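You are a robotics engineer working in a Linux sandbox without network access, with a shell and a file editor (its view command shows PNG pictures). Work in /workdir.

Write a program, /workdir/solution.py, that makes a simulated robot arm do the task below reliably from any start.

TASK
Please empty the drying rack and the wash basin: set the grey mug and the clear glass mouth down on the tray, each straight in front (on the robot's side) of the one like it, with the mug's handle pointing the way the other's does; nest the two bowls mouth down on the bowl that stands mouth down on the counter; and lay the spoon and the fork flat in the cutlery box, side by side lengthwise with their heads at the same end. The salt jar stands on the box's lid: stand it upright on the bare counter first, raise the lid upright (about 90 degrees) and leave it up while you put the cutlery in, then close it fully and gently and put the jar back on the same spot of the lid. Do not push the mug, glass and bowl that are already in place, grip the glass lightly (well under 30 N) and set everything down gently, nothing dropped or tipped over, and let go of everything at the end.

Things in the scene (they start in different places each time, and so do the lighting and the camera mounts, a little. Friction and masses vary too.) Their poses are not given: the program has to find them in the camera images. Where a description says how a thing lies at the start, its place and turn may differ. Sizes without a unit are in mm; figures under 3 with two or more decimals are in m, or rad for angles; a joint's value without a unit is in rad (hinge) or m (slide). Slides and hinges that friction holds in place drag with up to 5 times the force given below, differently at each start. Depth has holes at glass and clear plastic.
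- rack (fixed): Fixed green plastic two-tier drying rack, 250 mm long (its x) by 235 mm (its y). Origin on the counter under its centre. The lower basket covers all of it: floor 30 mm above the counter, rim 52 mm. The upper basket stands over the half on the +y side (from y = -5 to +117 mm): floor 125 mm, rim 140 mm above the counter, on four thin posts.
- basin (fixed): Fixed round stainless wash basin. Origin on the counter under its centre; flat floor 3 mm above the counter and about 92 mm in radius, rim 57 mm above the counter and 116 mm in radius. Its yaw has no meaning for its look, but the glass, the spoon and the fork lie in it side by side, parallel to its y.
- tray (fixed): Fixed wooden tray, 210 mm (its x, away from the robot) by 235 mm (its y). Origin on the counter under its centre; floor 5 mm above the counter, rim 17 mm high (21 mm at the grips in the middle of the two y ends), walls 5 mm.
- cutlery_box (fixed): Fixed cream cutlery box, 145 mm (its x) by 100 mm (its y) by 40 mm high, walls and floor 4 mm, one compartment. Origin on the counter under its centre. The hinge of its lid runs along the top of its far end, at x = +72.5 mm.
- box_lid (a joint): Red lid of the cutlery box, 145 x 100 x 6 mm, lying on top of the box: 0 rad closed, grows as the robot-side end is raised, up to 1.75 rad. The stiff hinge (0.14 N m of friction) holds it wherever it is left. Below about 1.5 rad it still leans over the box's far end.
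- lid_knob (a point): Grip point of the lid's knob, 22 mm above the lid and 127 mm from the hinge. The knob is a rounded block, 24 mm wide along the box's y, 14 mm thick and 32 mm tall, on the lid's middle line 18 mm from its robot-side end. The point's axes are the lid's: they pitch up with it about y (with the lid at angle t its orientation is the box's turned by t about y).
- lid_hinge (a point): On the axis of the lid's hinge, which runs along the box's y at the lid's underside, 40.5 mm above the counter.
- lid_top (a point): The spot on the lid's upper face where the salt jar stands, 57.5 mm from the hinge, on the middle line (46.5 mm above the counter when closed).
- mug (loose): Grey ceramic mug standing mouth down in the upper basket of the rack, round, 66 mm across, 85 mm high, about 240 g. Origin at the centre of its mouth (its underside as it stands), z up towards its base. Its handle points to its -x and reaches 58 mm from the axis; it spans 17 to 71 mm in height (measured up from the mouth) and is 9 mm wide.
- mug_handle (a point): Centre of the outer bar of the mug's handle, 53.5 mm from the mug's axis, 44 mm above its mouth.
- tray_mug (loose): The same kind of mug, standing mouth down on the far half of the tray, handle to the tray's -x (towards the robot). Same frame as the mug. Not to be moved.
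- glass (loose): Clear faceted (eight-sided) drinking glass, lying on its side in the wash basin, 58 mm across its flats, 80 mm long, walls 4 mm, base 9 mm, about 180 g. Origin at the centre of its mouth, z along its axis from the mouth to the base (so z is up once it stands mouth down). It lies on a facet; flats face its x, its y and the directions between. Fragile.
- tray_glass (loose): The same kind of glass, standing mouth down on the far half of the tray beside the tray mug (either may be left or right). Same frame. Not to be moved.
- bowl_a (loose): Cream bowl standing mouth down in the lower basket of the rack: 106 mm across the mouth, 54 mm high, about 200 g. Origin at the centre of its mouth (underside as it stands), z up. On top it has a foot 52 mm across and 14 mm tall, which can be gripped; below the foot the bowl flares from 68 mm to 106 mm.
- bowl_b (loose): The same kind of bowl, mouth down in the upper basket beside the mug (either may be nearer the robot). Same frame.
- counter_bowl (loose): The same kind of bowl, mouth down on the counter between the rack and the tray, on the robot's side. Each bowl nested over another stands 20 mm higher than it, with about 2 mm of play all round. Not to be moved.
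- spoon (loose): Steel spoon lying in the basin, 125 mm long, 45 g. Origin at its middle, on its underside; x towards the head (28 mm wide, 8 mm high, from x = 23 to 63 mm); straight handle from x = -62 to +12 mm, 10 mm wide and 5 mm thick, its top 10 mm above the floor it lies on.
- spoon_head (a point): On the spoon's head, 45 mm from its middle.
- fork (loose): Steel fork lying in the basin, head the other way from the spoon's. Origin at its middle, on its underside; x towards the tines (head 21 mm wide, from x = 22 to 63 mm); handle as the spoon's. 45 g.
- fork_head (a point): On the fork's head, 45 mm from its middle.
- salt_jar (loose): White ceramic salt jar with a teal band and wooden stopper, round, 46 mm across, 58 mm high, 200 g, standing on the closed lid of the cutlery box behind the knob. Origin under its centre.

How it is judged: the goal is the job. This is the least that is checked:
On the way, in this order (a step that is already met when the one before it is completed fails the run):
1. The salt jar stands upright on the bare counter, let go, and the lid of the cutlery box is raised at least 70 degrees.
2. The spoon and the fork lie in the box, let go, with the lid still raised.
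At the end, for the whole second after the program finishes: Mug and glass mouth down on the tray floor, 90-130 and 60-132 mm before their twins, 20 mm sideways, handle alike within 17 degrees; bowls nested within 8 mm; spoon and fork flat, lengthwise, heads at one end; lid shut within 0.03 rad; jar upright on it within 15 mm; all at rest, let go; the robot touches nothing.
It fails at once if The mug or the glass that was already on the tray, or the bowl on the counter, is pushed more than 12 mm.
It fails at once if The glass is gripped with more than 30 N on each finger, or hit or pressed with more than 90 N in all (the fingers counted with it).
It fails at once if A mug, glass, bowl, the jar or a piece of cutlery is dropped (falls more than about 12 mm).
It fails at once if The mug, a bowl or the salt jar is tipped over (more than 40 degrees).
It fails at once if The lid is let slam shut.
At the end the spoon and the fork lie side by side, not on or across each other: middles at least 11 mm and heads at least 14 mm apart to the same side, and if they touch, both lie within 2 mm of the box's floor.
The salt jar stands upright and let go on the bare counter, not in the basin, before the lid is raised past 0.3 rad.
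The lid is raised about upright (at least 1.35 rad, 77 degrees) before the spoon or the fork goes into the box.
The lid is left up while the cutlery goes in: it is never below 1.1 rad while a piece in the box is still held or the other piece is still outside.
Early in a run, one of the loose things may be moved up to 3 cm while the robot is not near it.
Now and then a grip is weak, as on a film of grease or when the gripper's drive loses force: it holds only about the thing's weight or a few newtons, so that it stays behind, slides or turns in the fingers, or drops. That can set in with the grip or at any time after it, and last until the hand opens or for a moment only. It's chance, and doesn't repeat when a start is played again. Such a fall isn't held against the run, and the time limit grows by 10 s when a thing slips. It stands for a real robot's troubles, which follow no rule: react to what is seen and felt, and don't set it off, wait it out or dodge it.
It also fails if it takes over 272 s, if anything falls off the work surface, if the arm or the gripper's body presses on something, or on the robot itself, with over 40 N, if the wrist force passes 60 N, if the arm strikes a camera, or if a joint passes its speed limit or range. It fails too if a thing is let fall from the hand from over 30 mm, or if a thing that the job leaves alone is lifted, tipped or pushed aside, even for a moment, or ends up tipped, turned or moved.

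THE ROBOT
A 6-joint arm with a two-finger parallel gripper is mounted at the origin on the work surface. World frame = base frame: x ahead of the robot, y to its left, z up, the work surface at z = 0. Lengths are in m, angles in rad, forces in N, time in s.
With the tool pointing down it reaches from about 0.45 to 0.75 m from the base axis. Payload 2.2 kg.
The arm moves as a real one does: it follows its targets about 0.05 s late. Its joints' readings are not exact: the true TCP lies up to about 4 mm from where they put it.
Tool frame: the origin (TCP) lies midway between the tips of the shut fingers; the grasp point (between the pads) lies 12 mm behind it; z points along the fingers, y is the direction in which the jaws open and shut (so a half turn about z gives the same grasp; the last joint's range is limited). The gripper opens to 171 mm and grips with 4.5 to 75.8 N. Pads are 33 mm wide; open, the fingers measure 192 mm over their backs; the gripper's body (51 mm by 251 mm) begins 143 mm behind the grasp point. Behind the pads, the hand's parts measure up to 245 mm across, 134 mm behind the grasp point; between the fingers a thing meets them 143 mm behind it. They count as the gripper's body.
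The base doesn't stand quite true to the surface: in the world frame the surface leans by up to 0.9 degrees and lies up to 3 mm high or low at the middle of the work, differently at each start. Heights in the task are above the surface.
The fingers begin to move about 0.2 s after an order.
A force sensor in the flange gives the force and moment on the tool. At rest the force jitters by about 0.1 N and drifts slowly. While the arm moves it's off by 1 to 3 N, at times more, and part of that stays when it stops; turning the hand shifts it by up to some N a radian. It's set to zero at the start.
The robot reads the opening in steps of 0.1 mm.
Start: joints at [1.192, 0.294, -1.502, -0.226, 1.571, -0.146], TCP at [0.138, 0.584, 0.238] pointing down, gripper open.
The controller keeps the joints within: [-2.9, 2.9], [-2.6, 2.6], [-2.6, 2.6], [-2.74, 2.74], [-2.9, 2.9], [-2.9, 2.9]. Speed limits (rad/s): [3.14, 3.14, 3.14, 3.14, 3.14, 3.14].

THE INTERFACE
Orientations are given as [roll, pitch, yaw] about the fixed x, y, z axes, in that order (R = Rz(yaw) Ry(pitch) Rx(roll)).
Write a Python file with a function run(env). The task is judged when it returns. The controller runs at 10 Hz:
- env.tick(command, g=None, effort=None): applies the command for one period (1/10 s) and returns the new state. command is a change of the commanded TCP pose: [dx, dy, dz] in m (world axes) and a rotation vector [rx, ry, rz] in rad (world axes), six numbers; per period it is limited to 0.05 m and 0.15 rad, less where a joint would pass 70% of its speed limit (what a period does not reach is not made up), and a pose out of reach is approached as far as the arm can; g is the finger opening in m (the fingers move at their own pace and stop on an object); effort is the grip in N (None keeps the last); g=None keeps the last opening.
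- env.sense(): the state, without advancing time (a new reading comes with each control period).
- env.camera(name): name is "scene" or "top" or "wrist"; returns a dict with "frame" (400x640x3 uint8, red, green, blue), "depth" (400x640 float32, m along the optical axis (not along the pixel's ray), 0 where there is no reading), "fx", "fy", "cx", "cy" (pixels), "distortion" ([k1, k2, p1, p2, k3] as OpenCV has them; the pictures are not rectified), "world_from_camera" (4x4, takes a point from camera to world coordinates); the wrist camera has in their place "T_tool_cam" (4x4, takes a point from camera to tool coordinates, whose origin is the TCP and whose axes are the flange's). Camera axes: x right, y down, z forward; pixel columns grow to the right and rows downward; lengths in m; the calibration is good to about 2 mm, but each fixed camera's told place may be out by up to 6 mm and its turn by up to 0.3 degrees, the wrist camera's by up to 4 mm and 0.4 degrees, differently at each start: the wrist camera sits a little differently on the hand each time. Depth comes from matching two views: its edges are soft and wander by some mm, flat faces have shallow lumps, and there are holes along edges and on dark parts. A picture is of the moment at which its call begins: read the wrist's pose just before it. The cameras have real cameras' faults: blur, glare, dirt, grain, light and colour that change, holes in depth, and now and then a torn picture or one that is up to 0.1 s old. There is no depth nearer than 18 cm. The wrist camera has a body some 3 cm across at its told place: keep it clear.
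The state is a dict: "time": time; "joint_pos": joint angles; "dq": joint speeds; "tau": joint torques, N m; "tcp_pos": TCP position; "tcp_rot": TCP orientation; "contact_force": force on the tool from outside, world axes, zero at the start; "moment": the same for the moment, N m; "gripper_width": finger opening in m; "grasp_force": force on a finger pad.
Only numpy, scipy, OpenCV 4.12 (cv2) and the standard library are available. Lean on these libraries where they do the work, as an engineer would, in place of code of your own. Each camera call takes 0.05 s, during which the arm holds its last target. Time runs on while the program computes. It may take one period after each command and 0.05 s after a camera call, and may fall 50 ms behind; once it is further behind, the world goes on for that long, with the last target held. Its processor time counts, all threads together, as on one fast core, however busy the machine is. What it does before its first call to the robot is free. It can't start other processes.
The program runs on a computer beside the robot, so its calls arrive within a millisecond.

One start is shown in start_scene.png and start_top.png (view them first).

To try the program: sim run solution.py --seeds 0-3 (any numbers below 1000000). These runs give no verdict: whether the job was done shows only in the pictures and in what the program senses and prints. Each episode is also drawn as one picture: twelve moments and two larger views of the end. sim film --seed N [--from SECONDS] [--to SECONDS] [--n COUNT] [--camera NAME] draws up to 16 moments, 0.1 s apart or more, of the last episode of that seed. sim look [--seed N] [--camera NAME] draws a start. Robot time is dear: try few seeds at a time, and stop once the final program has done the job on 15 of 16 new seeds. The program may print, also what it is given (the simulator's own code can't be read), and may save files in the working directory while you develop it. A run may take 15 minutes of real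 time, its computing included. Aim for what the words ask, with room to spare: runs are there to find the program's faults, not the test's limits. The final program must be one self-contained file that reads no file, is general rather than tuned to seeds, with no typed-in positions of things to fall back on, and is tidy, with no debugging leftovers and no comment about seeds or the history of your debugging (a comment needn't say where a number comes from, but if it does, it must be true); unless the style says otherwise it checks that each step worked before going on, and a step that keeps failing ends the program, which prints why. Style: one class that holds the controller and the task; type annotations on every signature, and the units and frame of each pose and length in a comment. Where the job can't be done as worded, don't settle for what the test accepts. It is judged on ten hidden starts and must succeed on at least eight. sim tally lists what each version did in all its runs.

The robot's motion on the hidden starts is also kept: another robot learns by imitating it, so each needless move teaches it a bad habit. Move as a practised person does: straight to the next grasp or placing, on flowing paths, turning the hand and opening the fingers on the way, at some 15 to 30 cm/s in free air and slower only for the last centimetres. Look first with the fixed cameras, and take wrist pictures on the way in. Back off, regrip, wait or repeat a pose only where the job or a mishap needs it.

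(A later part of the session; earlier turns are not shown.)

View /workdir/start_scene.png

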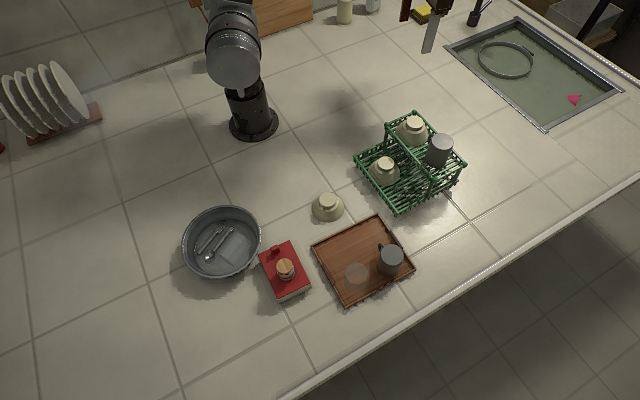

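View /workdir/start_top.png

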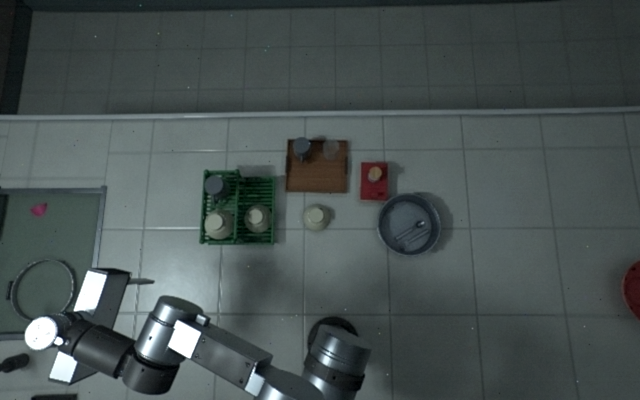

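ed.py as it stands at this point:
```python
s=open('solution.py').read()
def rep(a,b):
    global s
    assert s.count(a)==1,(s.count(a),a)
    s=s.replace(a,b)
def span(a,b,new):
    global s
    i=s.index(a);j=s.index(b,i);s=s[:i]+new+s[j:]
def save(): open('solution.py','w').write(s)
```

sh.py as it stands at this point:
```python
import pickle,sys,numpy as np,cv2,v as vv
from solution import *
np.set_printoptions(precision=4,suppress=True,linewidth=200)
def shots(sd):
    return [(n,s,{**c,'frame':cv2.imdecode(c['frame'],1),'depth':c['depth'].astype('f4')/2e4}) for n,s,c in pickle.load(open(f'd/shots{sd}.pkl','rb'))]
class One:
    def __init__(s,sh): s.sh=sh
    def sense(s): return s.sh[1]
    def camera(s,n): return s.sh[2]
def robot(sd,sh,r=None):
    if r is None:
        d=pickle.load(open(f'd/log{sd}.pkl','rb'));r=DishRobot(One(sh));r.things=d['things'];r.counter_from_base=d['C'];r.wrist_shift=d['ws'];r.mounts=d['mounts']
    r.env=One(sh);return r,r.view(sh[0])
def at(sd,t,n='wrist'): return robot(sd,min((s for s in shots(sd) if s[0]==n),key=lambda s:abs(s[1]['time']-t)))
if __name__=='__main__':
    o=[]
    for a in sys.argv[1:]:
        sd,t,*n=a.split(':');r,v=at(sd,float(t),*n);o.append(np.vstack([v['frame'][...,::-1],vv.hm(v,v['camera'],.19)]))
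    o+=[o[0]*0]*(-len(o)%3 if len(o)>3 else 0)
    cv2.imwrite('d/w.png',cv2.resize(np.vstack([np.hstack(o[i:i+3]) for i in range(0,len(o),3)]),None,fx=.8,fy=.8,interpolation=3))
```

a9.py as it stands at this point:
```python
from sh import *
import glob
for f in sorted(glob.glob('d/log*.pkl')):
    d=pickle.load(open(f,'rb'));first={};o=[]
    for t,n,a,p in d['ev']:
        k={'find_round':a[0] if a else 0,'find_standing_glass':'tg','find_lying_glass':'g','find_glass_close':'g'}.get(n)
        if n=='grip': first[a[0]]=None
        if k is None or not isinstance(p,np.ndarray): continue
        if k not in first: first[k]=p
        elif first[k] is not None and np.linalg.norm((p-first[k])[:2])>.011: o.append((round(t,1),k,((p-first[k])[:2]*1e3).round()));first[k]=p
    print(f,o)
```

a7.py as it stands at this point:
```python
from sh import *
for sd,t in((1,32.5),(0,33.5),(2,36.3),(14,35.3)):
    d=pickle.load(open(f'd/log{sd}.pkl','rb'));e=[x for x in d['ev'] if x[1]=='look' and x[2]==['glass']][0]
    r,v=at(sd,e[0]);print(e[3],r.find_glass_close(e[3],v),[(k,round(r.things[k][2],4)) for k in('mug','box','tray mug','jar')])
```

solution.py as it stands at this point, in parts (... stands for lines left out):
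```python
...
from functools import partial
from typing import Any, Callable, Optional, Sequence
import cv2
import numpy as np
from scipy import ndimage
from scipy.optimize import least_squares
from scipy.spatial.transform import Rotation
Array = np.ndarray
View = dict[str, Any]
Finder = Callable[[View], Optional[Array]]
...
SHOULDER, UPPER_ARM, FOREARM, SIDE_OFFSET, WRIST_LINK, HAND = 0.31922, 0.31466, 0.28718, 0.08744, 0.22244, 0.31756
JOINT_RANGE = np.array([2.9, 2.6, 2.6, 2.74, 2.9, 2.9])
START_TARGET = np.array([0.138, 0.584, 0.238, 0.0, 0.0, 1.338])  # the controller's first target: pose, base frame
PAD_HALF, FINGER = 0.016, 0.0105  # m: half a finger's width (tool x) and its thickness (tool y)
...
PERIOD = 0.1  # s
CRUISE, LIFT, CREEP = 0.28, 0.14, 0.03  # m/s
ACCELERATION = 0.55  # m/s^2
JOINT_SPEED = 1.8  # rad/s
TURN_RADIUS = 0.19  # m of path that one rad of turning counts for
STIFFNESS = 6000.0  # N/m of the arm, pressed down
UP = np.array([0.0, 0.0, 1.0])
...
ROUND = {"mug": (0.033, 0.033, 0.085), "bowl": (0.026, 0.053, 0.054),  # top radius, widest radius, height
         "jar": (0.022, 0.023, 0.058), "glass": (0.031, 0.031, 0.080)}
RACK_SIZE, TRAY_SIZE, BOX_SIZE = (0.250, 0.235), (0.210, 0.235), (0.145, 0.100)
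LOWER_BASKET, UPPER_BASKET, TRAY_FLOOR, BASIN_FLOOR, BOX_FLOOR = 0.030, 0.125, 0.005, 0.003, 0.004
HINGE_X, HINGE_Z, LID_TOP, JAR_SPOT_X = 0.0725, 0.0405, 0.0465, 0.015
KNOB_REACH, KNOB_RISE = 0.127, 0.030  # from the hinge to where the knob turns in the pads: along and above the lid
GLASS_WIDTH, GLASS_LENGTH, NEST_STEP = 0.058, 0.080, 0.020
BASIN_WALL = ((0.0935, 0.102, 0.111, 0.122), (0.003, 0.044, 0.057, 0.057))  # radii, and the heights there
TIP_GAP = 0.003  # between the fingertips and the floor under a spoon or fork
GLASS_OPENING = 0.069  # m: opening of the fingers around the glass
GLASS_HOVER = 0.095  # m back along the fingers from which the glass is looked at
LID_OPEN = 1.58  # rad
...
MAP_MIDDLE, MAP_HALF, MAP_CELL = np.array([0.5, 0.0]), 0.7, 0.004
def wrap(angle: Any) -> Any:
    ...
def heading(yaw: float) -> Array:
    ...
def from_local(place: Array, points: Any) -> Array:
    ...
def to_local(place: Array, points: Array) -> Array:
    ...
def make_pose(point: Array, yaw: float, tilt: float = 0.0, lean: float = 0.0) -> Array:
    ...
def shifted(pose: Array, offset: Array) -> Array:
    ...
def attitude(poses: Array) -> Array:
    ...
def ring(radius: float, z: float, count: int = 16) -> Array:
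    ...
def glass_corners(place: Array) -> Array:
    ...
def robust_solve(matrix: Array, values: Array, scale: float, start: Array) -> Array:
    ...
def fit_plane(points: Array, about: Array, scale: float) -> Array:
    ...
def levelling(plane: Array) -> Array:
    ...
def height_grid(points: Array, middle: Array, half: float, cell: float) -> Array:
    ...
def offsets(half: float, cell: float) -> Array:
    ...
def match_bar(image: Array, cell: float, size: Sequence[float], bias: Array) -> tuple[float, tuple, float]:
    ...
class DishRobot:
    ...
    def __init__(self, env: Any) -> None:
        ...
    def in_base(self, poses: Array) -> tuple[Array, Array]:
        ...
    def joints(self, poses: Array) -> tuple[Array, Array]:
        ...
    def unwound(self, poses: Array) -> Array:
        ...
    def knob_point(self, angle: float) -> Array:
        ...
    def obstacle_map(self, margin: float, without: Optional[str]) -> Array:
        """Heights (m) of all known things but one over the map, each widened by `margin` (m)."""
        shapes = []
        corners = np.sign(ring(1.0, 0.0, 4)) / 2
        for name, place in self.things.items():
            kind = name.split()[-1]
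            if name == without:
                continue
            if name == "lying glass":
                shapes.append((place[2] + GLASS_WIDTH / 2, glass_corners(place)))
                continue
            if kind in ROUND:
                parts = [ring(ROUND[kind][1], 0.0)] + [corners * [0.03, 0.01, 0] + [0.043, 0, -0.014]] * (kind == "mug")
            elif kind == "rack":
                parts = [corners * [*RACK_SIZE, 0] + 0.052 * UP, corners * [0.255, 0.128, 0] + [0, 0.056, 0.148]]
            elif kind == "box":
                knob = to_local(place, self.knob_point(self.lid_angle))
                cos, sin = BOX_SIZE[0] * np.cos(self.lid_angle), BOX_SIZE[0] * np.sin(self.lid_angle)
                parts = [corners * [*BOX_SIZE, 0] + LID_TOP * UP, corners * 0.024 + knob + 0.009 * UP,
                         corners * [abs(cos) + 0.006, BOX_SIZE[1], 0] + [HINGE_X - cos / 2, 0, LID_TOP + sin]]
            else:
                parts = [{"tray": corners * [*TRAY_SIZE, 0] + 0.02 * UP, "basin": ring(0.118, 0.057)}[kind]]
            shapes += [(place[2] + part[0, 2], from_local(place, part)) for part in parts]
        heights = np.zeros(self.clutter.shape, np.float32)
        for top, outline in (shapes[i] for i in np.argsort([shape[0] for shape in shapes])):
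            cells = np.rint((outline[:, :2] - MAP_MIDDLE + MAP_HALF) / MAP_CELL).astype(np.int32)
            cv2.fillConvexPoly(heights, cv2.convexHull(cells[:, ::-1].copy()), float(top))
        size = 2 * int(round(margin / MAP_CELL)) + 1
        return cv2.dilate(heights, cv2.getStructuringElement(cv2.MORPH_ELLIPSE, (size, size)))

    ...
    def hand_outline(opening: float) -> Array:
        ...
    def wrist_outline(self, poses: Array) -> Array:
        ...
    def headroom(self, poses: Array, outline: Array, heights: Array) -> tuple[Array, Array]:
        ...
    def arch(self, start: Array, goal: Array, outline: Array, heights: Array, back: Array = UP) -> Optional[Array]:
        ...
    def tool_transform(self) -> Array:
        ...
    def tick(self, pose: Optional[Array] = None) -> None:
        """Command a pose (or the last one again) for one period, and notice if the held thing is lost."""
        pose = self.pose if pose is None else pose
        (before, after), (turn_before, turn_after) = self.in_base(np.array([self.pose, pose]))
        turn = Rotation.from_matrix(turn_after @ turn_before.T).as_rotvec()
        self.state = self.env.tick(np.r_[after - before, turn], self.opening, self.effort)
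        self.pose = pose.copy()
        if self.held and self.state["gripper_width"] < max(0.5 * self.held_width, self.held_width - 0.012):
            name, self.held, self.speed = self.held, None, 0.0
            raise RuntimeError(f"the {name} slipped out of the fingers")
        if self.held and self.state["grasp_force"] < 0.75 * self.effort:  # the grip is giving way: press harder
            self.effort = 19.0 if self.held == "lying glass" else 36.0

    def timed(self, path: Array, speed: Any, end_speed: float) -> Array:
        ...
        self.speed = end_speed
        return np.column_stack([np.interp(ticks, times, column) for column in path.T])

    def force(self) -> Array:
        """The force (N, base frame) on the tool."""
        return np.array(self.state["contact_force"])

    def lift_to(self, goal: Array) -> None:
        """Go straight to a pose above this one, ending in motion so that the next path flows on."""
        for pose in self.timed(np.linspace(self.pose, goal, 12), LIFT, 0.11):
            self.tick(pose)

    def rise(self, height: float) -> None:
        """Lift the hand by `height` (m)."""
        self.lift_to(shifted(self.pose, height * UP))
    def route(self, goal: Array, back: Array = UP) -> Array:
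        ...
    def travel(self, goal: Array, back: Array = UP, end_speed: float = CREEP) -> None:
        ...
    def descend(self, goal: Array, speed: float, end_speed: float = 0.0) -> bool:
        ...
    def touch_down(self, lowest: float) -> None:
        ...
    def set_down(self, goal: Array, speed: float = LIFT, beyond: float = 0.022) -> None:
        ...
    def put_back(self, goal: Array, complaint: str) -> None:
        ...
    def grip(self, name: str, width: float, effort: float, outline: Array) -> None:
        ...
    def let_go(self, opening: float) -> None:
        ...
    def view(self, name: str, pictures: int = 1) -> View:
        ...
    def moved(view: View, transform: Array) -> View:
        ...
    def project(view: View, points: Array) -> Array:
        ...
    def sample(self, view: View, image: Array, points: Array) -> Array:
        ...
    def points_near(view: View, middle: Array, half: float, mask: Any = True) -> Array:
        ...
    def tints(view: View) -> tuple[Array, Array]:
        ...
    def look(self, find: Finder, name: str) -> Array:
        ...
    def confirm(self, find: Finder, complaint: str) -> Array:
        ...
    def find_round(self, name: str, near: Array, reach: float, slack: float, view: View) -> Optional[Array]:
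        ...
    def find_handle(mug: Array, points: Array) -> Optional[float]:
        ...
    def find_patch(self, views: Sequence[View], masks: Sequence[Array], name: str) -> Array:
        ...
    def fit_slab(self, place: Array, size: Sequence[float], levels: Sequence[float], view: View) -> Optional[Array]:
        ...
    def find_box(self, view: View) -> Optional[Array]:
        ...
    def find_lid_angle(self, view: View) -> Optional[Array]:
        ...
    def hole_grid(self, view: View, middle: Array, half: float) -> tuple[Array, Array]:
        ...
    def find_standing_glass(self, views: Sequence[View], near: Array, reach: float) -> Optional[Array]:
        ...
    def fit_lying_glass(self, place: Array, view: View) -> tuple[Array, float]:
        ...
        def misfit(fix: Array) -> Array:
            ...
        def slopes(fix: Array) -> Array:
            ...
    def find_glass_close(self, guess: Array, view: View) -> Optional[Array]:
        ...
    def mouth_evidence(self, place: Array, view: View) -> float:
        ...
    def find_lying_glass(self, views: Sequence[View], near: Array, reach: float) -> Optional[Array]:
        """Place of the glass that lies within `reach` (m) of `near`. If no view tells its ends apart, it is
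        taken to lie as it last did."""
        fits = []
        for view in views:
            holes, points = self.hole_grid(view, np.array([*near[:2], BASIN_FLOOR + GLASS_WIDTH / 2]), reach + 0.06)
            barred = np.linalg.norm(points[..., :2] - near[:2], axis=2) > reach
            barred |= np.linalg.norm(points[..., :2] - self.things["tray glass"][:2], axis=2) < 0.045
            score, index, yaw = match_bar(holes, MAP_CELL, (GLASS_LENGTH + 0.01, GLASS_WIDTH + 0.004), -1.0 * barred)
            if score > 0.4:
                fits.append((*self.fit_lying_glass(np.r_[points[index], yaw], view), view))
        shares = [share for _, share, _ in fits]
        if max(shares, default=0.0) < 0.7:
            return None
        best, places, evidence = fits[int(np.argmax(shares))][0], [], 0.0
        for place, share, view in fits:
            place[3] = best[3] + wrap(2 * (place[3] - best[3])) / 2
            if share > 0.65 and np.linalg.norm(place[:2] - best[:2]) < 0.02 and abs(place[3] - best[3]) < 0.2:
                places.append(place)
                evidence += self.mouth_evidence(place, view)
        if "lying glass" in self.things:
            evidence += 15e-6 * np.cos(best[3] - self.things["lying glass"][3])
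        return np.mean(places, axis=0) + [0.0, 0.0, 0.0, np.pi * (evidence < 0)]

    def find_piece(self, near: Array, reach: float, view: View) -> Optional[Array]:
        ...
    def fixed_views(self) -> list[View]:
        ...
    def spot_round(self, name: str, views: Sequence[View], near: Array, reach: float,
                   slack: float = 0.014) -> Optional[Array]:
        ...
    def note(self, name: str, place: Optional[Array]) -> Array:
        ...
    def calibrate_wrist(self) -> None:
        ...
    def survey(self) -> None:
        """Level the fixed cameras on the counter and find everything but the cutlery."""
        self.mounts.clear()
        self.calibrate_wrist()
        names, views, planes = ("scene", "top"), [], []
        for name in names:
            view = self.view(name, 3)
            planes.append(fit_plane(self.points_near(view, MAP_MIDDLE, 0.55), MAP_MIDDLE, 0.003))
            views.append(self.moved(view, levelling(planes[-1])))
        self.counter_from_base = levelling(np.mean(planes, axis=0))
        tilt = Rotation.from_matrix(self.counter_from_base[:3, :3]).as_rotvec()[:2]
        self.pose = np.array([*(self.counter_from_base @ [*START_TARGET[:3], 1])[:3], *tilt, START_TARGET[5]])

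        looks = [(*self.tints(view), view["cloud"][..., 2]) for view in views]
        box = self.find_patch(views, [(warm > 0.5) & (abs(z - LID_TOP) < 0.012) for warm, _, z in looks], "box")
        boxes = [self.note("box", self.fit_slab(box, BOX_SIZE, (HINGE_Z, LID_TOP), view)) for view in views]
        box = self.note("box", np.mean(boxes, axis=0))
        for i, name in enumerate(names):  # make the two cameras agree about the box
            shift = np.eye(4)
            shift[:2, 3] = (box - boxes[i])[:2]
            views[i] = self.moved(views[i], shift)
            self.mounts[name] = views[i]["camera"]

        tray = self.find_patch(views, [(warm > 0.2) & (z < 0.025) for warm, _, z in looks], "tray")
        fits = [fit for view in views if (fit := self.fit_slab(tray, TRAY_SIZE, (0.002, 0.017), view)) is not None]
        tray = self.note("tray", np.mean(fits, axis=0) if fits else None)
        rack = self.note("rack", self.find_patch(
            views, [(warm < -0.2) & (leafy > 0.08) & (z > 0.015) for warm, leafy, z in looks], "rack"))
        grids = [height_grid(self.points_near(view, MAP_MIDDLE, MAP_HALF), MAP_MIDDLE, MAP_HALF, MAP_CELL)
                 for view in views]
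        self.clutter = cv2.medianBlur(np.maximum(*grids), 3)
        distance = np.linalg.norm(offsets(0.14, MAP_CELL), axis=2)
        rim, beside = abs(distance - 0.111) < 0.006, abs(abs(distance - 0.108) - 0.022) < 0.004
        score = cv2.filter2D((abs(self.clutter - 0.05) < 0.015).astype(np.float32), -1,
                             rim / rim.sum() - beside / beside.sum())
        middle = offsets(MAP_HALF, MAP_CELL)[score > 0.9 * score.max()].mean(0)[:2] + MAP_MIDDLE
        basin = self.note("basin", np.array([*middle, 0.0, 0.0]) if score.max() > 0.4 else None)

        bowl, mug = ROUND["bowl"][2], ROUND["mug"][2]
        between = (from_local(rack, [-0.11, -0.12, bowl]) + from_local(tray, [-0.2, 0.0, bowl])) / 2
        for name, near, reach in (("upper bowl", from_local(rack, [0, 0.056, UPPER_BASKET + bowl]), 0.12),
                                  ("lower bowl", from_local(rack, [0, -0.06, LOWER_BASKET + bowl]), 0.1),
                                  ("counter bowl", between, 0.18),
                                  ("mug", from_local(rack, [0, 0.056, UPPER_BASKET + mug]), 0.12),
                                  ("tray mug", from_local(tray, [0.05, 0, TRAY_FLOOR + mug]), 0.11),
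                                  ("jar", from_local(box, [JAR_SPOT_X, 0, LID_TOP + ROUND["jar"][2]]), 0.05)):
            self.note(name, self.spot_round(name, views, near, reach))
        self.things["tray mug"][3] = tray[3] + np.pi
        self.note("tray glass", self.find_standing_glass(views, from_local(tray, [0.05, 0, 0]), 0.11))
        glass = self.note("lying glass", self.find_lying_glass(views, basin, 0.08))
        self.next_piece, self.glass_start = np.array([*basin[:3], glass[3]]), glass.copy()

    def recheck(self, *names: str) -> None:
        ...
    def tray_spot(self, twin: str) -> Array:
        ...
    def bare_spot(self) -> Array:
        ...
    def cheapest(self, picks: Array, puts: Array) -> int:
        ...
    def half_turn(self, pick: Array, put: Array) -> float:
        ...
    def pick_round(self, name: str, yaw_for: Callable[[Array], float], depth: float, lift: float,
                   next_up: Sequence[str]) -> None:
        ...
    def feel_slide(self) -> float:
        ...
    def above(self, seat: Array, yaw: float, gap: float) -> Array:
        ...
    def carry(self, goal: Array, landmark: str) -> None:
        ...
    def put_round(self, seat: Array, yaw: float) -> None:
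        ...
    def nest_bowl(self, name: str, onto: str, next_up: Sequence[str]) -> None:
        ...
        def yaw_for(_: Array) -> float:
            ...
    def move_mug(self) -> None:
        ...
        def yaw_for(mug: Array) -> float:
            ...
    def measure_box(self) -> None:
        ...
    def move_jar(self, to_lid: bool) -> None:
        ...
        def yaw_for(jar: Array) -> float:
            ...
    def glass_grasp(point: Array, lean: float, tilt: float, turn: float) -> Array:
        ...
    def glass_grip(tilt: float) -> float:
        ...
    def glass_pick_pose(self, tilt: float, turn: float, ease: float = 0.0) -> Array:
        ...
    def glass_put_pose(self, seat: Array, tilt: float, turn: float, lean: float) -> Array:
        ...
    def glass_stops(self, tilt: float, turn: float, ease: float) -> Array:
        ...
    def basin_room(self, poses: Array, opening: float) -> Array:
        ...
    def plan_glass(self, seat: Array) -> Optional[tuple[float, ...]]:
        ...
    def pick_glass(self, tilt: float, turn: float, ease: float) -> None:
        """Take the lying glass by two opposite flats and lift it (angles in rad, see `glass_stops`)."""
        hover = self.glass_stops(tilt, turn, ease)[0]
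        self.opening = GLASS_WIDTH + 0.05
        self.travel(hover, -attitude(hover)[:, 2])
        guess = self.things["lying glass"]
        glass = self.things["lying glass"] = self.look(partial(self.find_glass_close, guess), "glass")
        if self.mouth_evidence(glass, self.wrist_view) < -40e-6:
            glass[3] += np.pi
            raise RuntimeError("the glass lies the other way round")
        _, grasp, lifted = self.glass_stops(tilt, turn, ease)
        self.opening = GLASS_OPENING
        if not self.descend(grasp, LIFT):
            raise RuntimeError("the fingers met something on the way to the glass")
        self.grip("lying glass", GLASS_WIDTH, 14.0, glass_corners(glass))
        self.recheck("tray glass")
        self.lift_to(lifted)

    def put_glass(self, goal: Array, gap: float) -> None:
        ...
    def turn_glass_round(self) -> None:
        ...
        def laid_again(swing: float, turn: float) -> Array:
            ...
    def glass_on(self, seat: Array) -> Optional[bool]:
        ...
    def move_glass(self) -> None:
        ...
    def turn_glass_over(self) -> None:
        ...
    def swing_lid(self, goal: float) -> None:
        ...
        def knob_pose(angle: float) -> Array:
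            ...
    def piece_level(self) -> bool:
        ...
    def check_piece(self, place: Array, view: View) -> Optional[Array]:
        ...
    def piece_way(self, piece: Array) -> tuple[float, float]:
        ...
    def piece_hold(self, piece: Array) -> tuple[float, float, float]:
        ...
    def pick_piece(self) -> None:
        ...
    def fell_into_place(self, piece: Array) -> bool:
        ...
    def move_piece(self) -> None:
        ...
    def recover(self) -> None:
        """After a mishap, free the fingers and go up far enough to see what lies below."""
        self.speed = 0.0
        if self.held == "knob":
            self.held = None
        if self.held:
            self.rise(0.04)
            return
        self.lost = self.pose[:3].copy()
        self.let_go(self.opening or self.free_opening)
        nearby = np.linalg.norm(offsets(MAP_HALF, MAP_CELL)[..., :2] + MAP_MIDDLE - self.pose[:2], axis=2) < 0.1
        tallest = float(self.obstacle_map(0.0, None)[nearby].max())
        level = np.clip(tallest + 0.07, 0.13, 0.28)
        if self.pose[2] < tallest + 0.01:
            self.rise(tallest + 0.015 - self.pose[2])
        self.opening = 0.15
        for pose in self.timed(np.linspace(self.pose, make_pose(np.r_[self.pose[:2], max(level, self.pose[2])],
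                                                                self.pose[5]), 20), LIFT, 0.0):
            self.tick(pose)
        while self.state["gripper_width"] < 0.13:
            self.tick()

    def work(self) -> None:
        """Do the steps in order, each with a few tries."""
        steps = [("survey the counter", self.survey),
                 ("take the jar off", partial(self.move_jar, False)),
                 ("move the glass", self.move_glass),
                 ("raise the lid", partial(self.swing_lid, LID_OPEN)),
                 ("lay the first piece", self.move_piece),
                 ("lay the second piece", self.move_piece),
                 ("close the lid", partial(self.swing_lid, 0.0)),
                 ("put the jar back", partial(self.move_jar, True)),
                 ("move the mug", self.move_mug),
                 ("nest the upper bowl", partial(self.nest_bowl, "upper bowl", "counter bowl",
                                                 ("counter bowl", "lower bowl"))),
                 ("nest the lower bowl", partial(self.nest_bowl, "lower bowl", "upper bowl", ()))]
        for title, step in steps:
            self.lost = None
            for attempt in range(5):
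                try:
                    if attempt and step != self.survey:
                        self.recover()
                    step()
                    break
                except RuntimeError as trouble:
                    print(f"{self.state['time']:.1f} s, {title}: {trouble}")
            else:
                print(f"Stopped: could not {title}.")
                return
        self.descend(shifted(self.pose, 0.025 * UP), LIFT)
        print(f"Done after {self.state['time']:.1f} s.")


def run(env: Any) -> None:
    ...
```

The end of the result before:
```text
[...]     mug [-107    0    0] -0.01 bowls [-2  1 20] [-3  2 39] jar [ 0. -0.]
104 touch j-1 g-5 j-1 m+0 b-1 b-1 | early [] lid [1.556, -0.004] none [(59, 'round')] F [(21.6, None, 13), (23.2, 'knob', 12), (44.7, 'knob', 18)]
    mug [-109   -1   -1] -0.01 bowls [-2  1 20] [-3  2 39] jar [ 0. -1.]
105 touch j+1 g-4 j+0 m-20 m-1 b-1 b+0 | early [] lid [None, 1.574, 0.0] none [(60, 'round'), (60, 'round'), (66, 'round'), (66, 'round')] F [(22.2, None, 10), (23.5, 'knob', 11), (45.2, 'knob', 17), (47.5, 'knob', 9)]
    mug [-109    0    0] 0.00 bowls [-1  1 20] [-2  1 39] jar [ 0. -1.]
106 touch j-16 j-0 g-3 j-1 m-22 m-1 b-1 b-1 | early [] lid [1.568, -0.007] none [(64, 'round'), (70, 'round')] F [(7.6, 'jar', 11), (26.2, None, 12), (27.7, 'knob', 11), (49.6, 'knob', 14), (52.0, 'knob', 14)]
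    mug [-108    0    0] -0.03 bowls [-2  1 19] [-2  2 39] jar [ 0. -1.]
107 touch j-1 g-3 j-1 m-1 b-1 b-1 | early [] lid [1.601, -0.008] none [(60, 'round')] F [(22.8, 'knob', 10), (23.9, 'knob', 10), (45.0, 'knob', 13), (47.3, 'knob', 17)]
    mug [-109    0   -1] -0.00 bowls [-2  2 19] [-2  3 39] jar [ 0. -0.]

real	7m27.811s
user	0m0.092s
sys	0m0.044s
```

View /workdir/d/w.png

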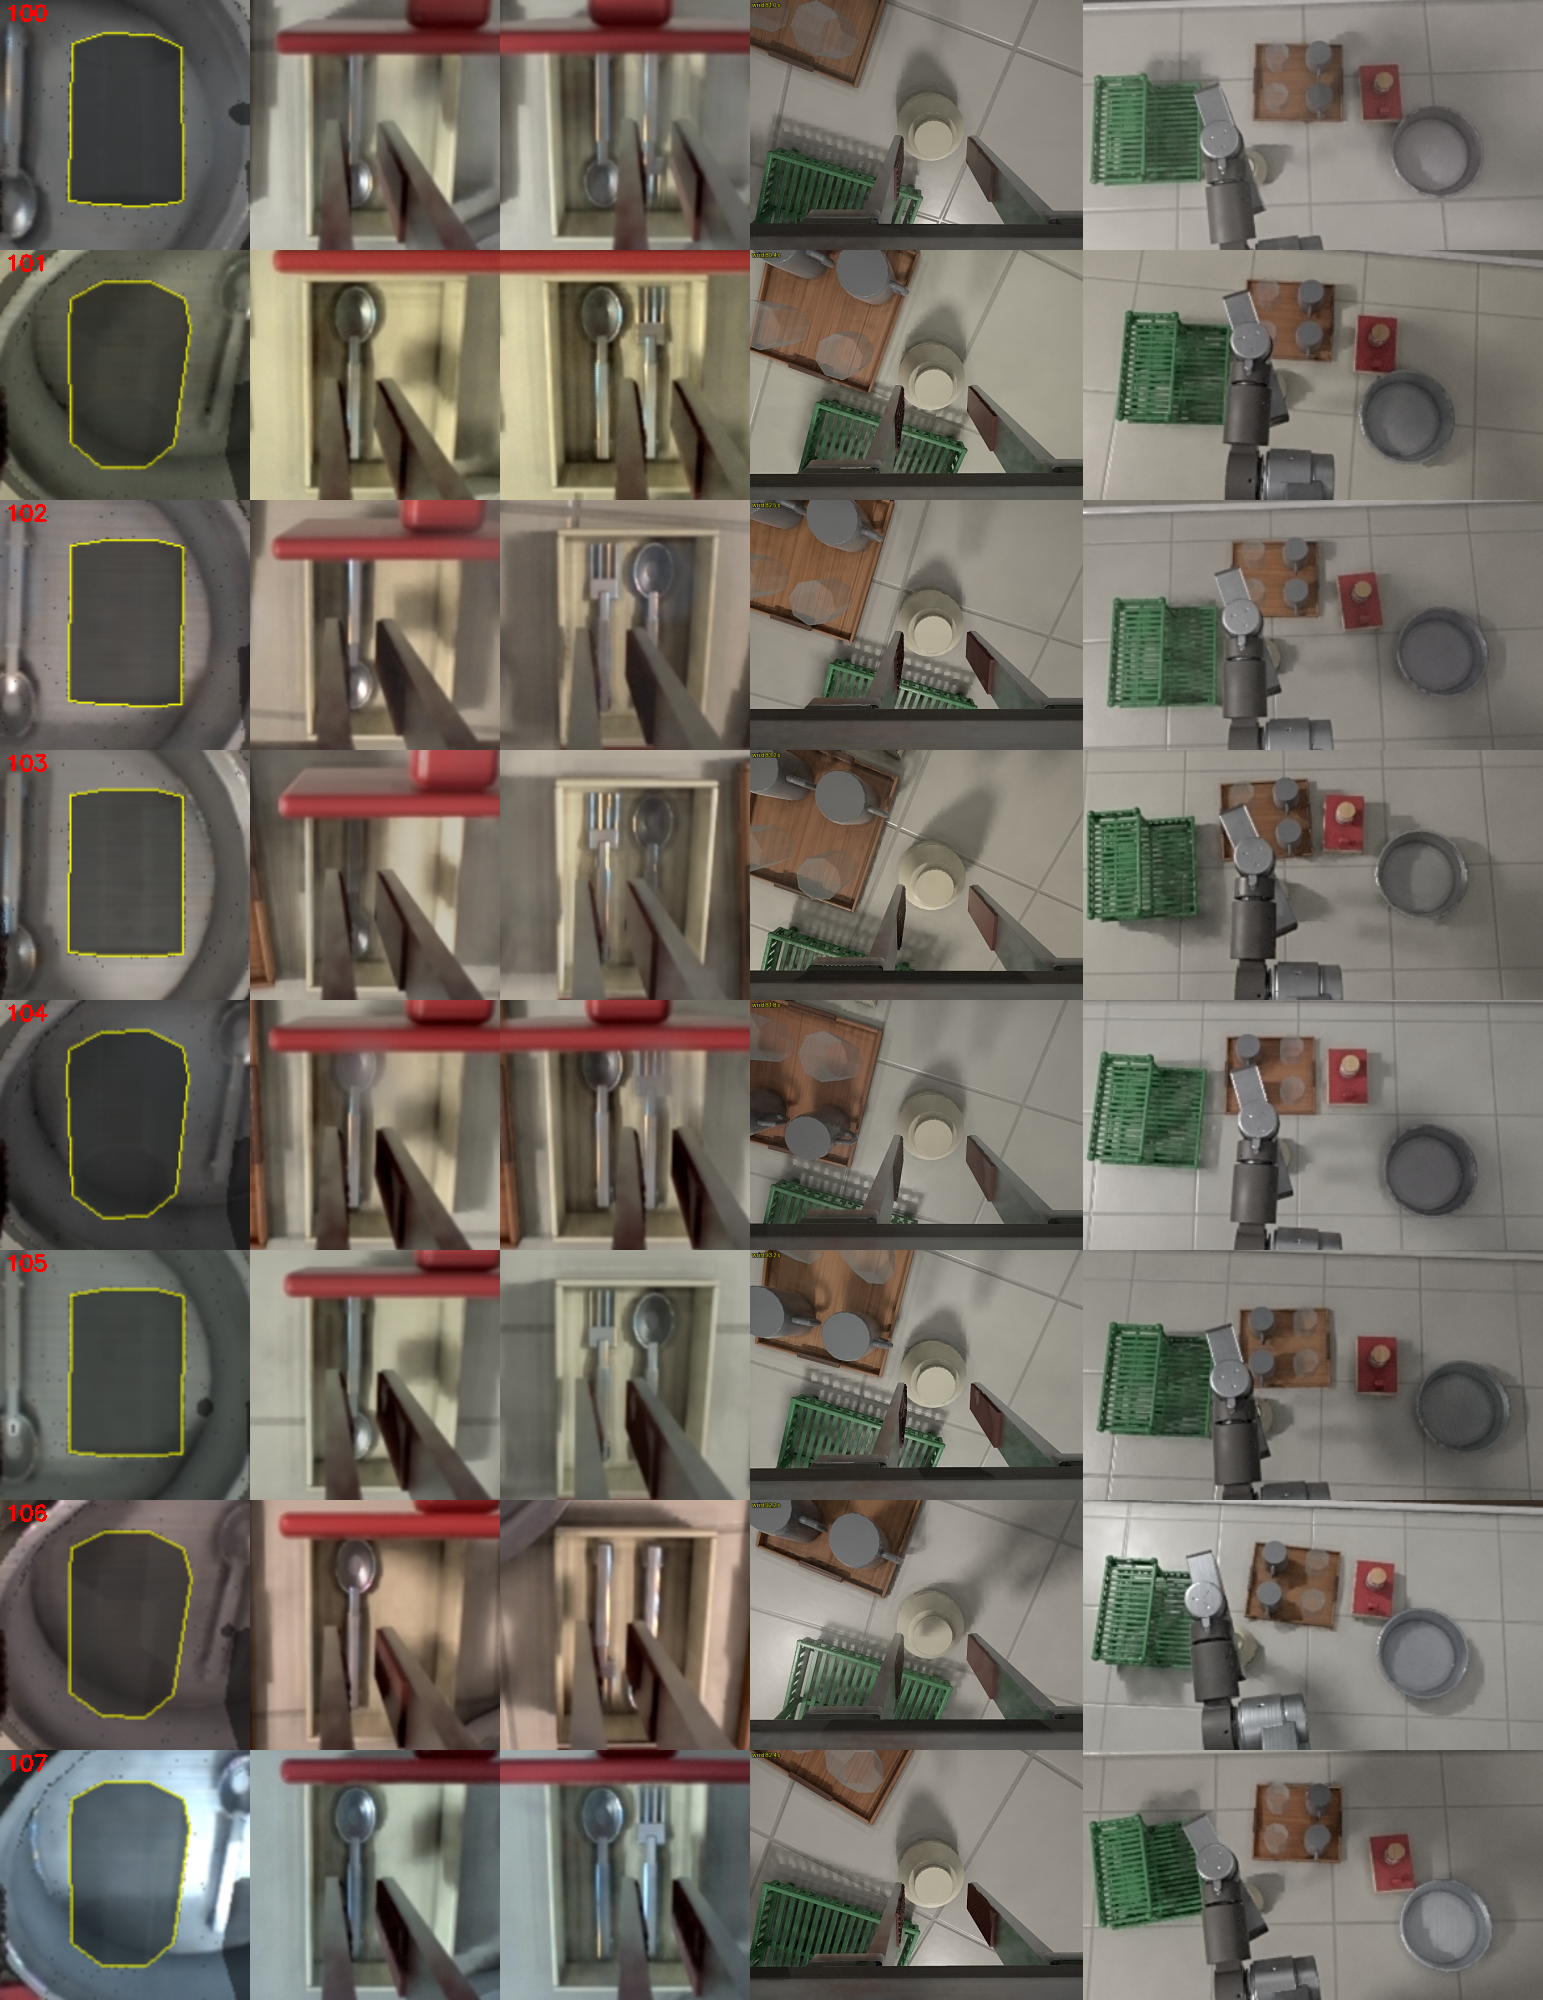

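```bash
cd /workdir; python3 - <<'E'
from ed import *
rep('''        self.opening = GLASS_OPENING
''','''        if self.basin_room(grasp[None], GLASS_OPENING - 0.008)[0] < 0:
            raise RuntimeError("the glass lies too near the basin's wall for this grasp")
        self.opening = GLASS_OPENING
''')
rep('''    def lift_to(self, goal: Array) -> None:
        """Go straight to a pose above this one, ending in motion so that the next path flows on."""
        for pose in self.timed(np.linspace(self.pose, goal, 12), LIFT, 0.11):''','''    def lift_to(self, goal: Array, end_speed: float = 0.11) -> None:
        """Go straight to a pose above this one, ending at `end_speed` (m/s) so that the next path flows on."""
        for pose in self.timed(np.linspace(self.pose, goal, 20), LIFT, end_speed):''')
span("        for pose in self.timed(np.linspace(self.pose, make_pose(","\n    def work",'''        self.lift_to(make_pose(np.r_[self.pose[:2], max(level, self.pose[2])], self.pose[5]), 0.0)
        for _ in range(12):
            if self.state["gripper_width"] < 0.13:
                self.tick()
''')
rep("self.descend(shifted(self.pose, 0.025 * UP), LIFT)","self.lift_to(shifted(self.pose, 0.025 * UP), 0.0)")
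rep('''                    step()
                    break''','''                    step()
                    print(f"{self.state['time']:.1f} s, {title}: done")
                    break''')
rep('''        print(f"Done after {self.state['time']:.1f} s.")\n''','')
save()
E
cat > a12.py <<'E'
from sh import *
for sd in range(100,108):
    S=shots(sd);d=pickle.load(open(f'd/log{sd}.pkl','rb'));o=[];r=None
    for s in [s for s in S if s[0]=='scene' and s[1]['time']>45][-1:]:
        r,v=robot(sd,s,r);T=r.things;a=r.find_standing_glass([v],T['glass'],.03);b=r.find_standing_glass([v],T['tray glass'],.03)
        r,v0=robot(sd,S[3],r);b0=r.find_standing_glass([v0],T['tray glass'],.03);m,m0=(r.find_round('tray mug',T['tray mug'],.03,.02,x) for x in(v,v0))
        f=lambda p,q:None if p is None or q is None else ((to_local(T['tray'],p[:3])-to_local(T['tray'],q[:3]))[:2]*1e3).round()
        o=[f(a,b),'twins moved',f(b,b0),f(m,m0)]
    g=[x for x in d['ev'] if x[1]=='grip' and x[2][0]=='lying glass'][0];P=[l[5] for l in d['log'] if l[3]['time']>=g[0]][0]
    print(sd,*o,'room',r.basin_room(P[None],.069),r.basin_room(P[None],.061),'glassF',max(l[3]['grasp_force'] for l in d['log'] if l[4]=='lying glass'))
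E
python3 a12.py; python3 a9.py | grep -v '\[\]$'; awk 'length>120{print FILENAME":"NR}' solution.py; wc -l solution.py; sed -n '/^class/,/^    # ---.* cameras$/p' solution.py | head -40; sed -n '/    def recheck/,/# ---.* the glass/p' solution.py;  sed -n '/# ---.* the job/,$p' solution.py
```

```text
100 [-110.    2.] twins moved [-1. -1.] [1. 0.] room [0.0155] [0.0155] glassF 13.987309957519756
101 [-112.    0.] twins moved [0. 0.] [ 1. -0.] room [0.0177] [0.0177] glassF 13.993147142173257
102 [-108.   -2.] twins moved [-1.  1.] [-0.  0.] room [0.0173] [0.0173] glassF 13.99344652891159
103 [-111.    0.] twins moved [0. 0.] [1. 0.] room [0.0168] [0.0168] glassF 13.999844938516617
104 [-110.   -1.] twins moved [-0. -0.] [ 1. -2.] room [0.0156] [0.0156] glassF 13.98339495062828
105 [-109.   -1.] twins moved [0. 0.] [0. 1.] room [0.0171] [0.0171] glassF 14.000856131315231
106 [-112.    2.] twins moved [-0. -0.] [ 0. -2.] room [0.0169] [0.0169] glassF 13.958776015788317
107 [-115.    5.] twins moved [0. 0.] [-0. -0.] room [0.0157] [0.0157] glassF 13.975962965050712
d/log1.pkl [(33.9, 'g', array([ -3., -16.]))]
d/log102.pkl [(60.0, 'upper bowl', array([  0., -11.])), (69.0, 'lower bowl', array([ -1., -14.]))]
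d/log104.pkl [(51.3, 'tray mug', array([ 9., -8.]))]
d/log107.pkl [(59.6, 'upper bowl', array([-17.,  -2.])), (67.4, 'upper bowl', array([20.,  6.]))]
d/log17.pkl [(18.6, 'g', array([ -4., -12.]))]
d/log19.pkl [(70.0, 'upper bowl', array([  9., -11.]))]
d/log2.pkl [(36.6, 'tray mug', array([-11.,  -6.]))]
d/log3.pkl [(16.4, 'g', array([ 12., -22.]))]
d/log5.pkl [(17.8, 'g', array([-113.,  191.])), (24.7, 'g', array([-16., -20.]))]
solution.py:286
solution.py:806
1411 solution.py
class DishRobot:
    """Sees the scene, moves the arm and does the job. A step that goes wrong raises RuntimeError."""

    def __init__(self, env: Any) -> None:
        self.env = env
        self.state: dict[str, Any] = env.sense()
        self.counter_from_base = np.eye(4)  # m
        self.pose = START_TARGET.copy()  # the commanded pose
        self.speed = 0.0  # m/s at which the last path ended
        self.opening = float(self.state["gripper_width"])  # m, commanded
        self.free_opening = self.opening  # m: the opening before the latest grip
        self.relief = 0.0  # m by which the hand is pressed down too far
        self.effort = 15.0  # N, commanded
        self.rays: dict[str, Array] = {}  # per camera: each pixel's ray at unit depth, camera frame
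        self.mounts: dict[str, Array] = {}  # per fixed camera: 4x4 from camera to counter frame (m)
        self.wrist_shift = np.zeros(3)  # m, tool frame: correction of the wrist camera's told place
        self.things: dict[str, Array] = {}  # last known place of each thing
        self.clutter = np.zeros((1, 1), np.float32)  # m: map of the heights seen at the start
        self.lid_angle = 0.0  # rad
        self.held: Optional[str] = None
        self.held_width = 0.0  # m: opening on the held thing
        self.load = np.zeros((0, 3))  # m, tool frame: outline of the held thing
        self.held_top = np.zeros(3)  # m, tool frame: middle of the held round thing's top
        self.held_along = 0.0  # m from the held cutlery's middle towards its head, to the TCP
        self.held_turn = 0.0  # rad between the held thing's yaw and the hand's
        self.seen_close: set[str] = set()  # things whose places come from the wrist camera
        self.glass_plan: Optional[tuple[float, ...]] = None  # rad, see `plan_glass`
        self.next_piece = np.zeros(4)  # the place around which the next piece of cutlery is looked for
        self.glass_start = np.zeros(4)  # the place where the glass lay at first
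        self.first_heading: Optional[float] = None  # rad: where the first piece's head pointed in the basin
        self.laid: list[Array] = []  # places of the pieces in the box
        self.head_yaw = 0.0  # rad: where the heads point in the box
        self.lost: Optional[Array] = None  # m: where the hand was when the thing in work went astray
        self.wrist_view: View = {}  # the latest one

    # ------------------------------------------------------------------ kinematics and clearance

    def in_base(self, poses: Array) -> tuple[Array, Array]:
        """Positions (m) and rotation matrices of poses, in the base frame."""
        turn, origin = self.counter_from_base[:3, :3], self.counter_from_base[:3, 3]
    def recheck(self, *names: str) -> None:
        """Bring the places of things up to date with the fixed cameras, where the arm does not hide them."""
        views = self.fixed_views() if names else []
        for name in names:
            last = self.things[name]
            if name == "lying glass":
                seen = self.find_lying_glass(views, last, 0.04)
            elif name == "tray glass":
                seen = self.find_standing_glass(views, last, 0.04)
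            else:
                seen = self.spot_round(name, views, last, 0.04)
            if seen is not None and np.linalg.norm(seen[:2] - last[:2]) > 0.005:
                last[:2] = seen[:2]
                if name != "tray mug":
                    last[3] = seen[3]

    def tray_spot(self, twin: str) -> Array:
        """The point (m) of the tray's floor straight in front of the tray mug or the tray glass."""
        tray = self.things["tray"]
        x, y, _ = to_local(tray, self.things[twin][:3])
        limit = np.array(TRAY_SIZE) / 2 - 0.044
        return from_local(tray, [*np.clip([x - 0.108, y], -limit, limit), TRAY_FLOOR])

    def bare_spot(self) -> Array:
        """A point (m) of bare counter close to the box, out of the way of the hand's other work."""
        taken = (self.obstacle_map(0.0, "jar") > 0) | (abs(self.clutter) > 0.012)
        room = ndimage.distance_transform_edt(~ndimage.binary_opening(taken)) * MAP_CELL
        cells = offsets(MAP_HALF, MAP_CELL) + [*MAP_MIDDLE, self.things["box"][2]]
        cost = np.linalg.norm(cells - from_local(self.things["box"], [0.04, -0.08, 0.0]), axis=2)
        cost[(room < 0.065) | (abs(np.linalg.norm(cells, axis=2) - 0.59) > 0.15)] = np.inf
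        if np.isinf(cost.min()):
            raise RuntimeError("there is no bare counter for the jar")
        return cells[np.unravel_index(cost.argmin(), cost.shape)]

    # ------------------------------------------------------------------ round things

    def cheapest(self, picks: Array, puts: Array) -> int:
        """Index of the pair of poses, to pick at and to put at, that the arm reaches with the least turning."""
        now, (first, margin), (second, other) = self.joints(self.pose)[0], self.joints(picks), self.joints(puts)
        cost = abs(first - now).max(1) + abs(second - first).max(1) + 0.4 * abs(second[:, 5])
        return int(np.argmin(cost + 100 * np.maximum(0.05 - np.minimum(margin, other), 0)))

    def half_turn(self, pick: Array, put: Array) -> float:
        """Whether to add 0 or pi (rad) to the yaws of two places, to take a thing from one to the other."""
        turns = (0.0, np.pi)
        return turns[self.cheapest(*(np.array([make_pose(end, end[3] + turn) for turn in turns])
                                     for end in (pick, put)))]

    def pick_round(self, name: str, yaw_for: Callable[[Array], float], depth: float, lift: float,
                   next_up: Sequence[str]) -> None:
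        """Take a mug, bowl or jar from above, `depth` (m) below its top, and lift it by `lift` (m).
        While the hand stands still, the fixed cameras look again at the things in `next_up`."""
        kind = name.split()[-1]
        top, widest, height = ROUND[kind]
        if self.lost is not None:
            near = np.array([*self.lost[:2], height + 0.075])
            seen = self.find_round(name, near, 0.13, 0.085, self.view("wrist"))
            self.note(name, self.spot_round(name, self.fixed_views(), near, 0.25, 0.085) if seen is None else seen)
        place = self.things[name]
        self.opening = 2 * top + 0.05
        self.travel(make_pose(place[:3] + 0.06 * UP, yaw_for(place)))
        if name == "jar" and "box" not in self.seen_close:
            self.measure_box()
        place = self.things[name] = self.look(partial(self.find_round, name, place, 0.05, 0.016), name)
        grasp = make_pose(place, yaw_for(place))
        slope = fit_plane(self.points_near(self.wrist_view, place, 0.6 * top), place, 0.002)[:2]
        if np.linalg.norm(slope) > 0.12:  # it has come to rest askew
            grasp[3:5] = np.arctan([slope[1], -slope[0]])
        self.opening = 2 * top + 0.02
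        if not self.descend(shifted(grasp, depth * attitude(grasp)[:, 2]), LIFT):
            raise RuntimeError(f"the fingers met something on the way to the {name}")
        outline = [ring(widest, -height)] + [np.array([[0.058, 0.0, 0.017 - height]])] * (kind == "mug")
        self.grip(name, 2 * top, 20.0, from_local(place, np.vstack(outline)))
        self.held_top, self.held_turn = -depth * UP, place[3] - self.pose[5]
        taken_at = self.pose
        self.recheck(*next_up)
        self.rise(lift)
        slid = self.feel_slide()
        if slid > 0.005:
            self.put_back(shifted(taken_at, slid * UP), f"the {name} slides in the fingers")

    def feel_slide(self) -> float:
        """How far (m) the held round thing has slid along the fingers since it was last looked at."""
        view = self.view("wrist")
        between = cv2.inRange(view["in_tool"], (-0.012, -0.012, -0.06), (0.012, 0.012, 0.01))
        tops = view["in_tool"][(between > 0) & view["valid"], 2]
        slid = float(np.median(tops) - self.held_top[2]) if len(tops) > 100 else 0.0
        if slid > 0.003:
            self.held_top[2] += slid
        return slid

    def above(self, seat: Array, yaw: float, gap: float) -> Array:
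        """The pose that holds the round thing in the hand `gap` (m) over the point `seat` (m)."""
        pose = make_pose(seat + (ROUND[self.held.split()[-1]][2] + gap) * UP, yaw)
        return shifted(pose, -attitude(pose) @ self.held_top)

    def carry(self, goal: Array, landmark: str) -> None:
        """Carry the held thing to a pose, sighting a round thing on the way while it shows ahead of the hand."""
        known, path, sightings, sure = self.things[landmark], self.route(goal), [], False
        ahead = np.einsum("ni,ni->n", known[:3] - path[:, :3], attitude(path)[..., 0])
        away = np.linalg.norm(known[:2] - path[:, :2], axis=1)
        last = max(np.flatnonzero((ahead > 0.075) | ((ahead > 0.04) & (away > 0.12))), default=0)
        slow = (np.linalg.norm(path[:, :3] - path[last, :3], axis=1) < 0.055) | (np.arange(len(path)) > last)
        for pose in self.timed(path, np.where(slow, 0.16, CRUISE), 0.12):
            self.tick(pose)
            if not sure and np.linalg.norm(pose[:3] - path[last, :3]) < 0.045 and len(sightings) < 4:
                place = self.find_round(landmark, known, 0.045, 0.02, self.view("wrist"))
                seen = [other for other in sightings if other is not None]
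                sure = place is not None and any(np.linalg.norm((place - other)[:3]) < 0.003 for other in seen)
                sightings.append(place)
                if place is not None:
                    known[:3] = place[:3]
                    self.seen_close.add(landmark)
        if landmark not in self.seen_close:
            self.speed = 0.0
            self.travel(shifted(goal, 0.04 * UP - 0.12 * heading(goal[5])))
            raise RuntimeError(f"the wrist camera does not find the {landmark}")

    def put_round(self, seat: Array, yaw: float) -> None:
        """From just above it, stand the held mug, bowl or jar on the point `seat` (m) and see that it stands."""
        name, kind = self.held, self.held.split()[-1]
        top, _, height = ROUND[kind]
        self.feel_slide()
        self.set_down(self.above(seat, yaw, 0.0))
        self.things[name] = np.array([*(seat + height * UP), yaw + self.held_turn])
        self.let_go(2 * top + 0.02)
        self.rise(0.015 - self.held_top[2])
        self.things[name] = self.confirm(partial(self.find_round, name, self.things[name], 0.012, 0.008),
                                         f"the {name} does not stand where it was put")
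        self.seen_close.add(name)

    def nest_bowl(self, name: str, onto: str, next_up: Sequence[str]) -> None:
        """Nest a bowl from the rack over another."""
        def yaw_for(_: Array) -> float:
            """Jaws along the rack, and the camera on the side of the stack."""
            return self.things["rack"][3] - 1.25

        if self.held != name:
            self.pick_round(name, yaw_for, 0.0115, 0.032, next_up)
        yaw, down = self.pose[5], (NEST_STEP - ROUND["bowl"][2]) * UP
        self.carry(self.above(self.things[onto][:3] + down, yaw, 0.055), onto)
        self.put_round(self.things[onto][:3] + down, yaw)

    def move_mug(self) -> None:
        """Stand the mug in front of the tray mug, handles alike."""
        handle = self.things["tray mug"][3]
        seat = self.tray_spot("tray mug")

        def yaw_for(mug: Array) -> float:
            """Jaws across the handle's direction."""
            return mug[3] + self.half_turn(mug, np.r_[seat, handle])

        if self.held != "mug":
            self.pick_round("mug", yaw_for, 0.042, 0.03, ("upper bowl",))
        yaw = handle - self.held_turn
        self.carry(self.above(seat, yaw, 0.05), "tray mug")
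        self.things["tray"][2] = self.things["tray mug"][2] - ROUND["mug"][2] - TRAY_FLOOR
        self.put_round(self.tray_spot("tray mug"), yaw)
        if abs(wrap(self.things["mug"][3] - handle)) > 0.2:
            raise RuntimeError("the mug's handle points the wrong way")

    def measure_box(self) -> None:
        """Find the shut box with the wrist camera, and bring the fixed cameras' findings into line."""
        box = self.look(self.find_box, "box")
        shift = (box - self.things["box"])[:3]
        for place in self.things.values():
            place[:3] += shift
        for mount in self.mounts.values():
            mount[:3, 3] += shift
        self.things["box"] = box
        self.seen_close.add("box")

    def move_jar(self, to_lid: bool) -> None:
        """Stand the jar on the bare counter, or back on its spot of the lid."""
        def yaw_for(jar: Array) -> float:
            """Jaws across the box, clear of the knob."""
            return self.things["box"][3] + self.half_turn(np.r_[jar[:3], self.things["box"][3]], self.things["box"])

        if self.held != "jar":
            self.pick_round("jar", yaw_for, 0.036, 0.025,
                            ("mug", "tray mug") if to_lid else ("lying glass", "tray glass"))
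        seat = from_local(self.things["box"], [JAR_SPOT_X, 0.0, LID_TOP]) if to_lid else self.bare_spot()
        self.travel(self.above(seat, self.pose[5], 0.035), end_speed=0.12)
        self.put_round(seat, self.pose[5])

    # ------------------------------------------------------------------ the glass
    # ------------------------------------------------------------------ the job

    def recover(self) -> None:
        """After a mishap, free the fingers and go up far enough to see what lies below."""
        self.speed = 0.0
        if self.held == "knob":
            self.held = None
        if self.held:
            self.rise(0.04)
            return
        self.lost = self.pose[:3].copy()
        self.let_go(self.opening or self.free_opening)
        nearby = np.linalg.norm(offsets(MAP_HALF, MAP_CELL)[..., :2] + MAP_MIDDLE - self.pose[:2], axis=2) < 0.1
        tallest = float(self.obstacle_map(0.0, None)[nearby].max())
        level = np.clip(tallest + 0.07, 0.13, 0.28)
        if self.pose[2] < tallest + 0.01:
            self.rise(tallest + 0.015 - self.pose[2])
        self.opening = 0.15
        self.lift_to(make_pose(np.r_[self.pose[:2], max(level, self.pose[2])], self.pose[5]), 0.0)
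        for _ in range(12):
            if self.state["gripper_width"] < 0.13:
                self.tick()

    def work(self) -> None:
        """Do the steps in order, each with a few tries."""
        steps = [("survey the counter", self.survey),
                 ("take the jar off", partial(self.move_jar, False)),
                 ("move the glass", self.move_glass),
                 ("raise the lid", partial(self.swing_lid, LID_OPEN)),
                 ("lay the first piece", self.move_piece),
                 ("lay the second piece", self.move_piece),
                 ("close the lid", partial(self.swing_lid, 0.0)),
                 ("put the jar back", partial(self.move_jar, True)),
                 ("move the mug", self.move_mug),
                 ("nest the upper bowl", partial(self.nest_bowl, "upper bowl", "counter bowl",
                                                 ("counter bowl", "lower bowl"))),
                 ("nest the lower bowl", partial(self.nest_bowl, "lower bowl", "upper bowl", ()))]
        for title, step in steps:
            self.lost = None
            for attempt in range(5):
                try:
                    if attempt and step != self.survey:
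                        self.recover()
                    step()
                    print(f"{self.state['time']:.1f} s, {title}: done")
                    break
                except RuntimeError as trouble:
                    print(f"{self.state['time']:.1f} s, {title}: {trouble}")
            else:
                print(f"Stopped: could not {title}.")
                return
        self.lift_to(shifted(self.pose, 0.025 * UP), 0.0)


def run(env: Any) -> None:
    """Do the job."""
    cv2.setNumThreads(1)
    DishRobot(env).work()
```

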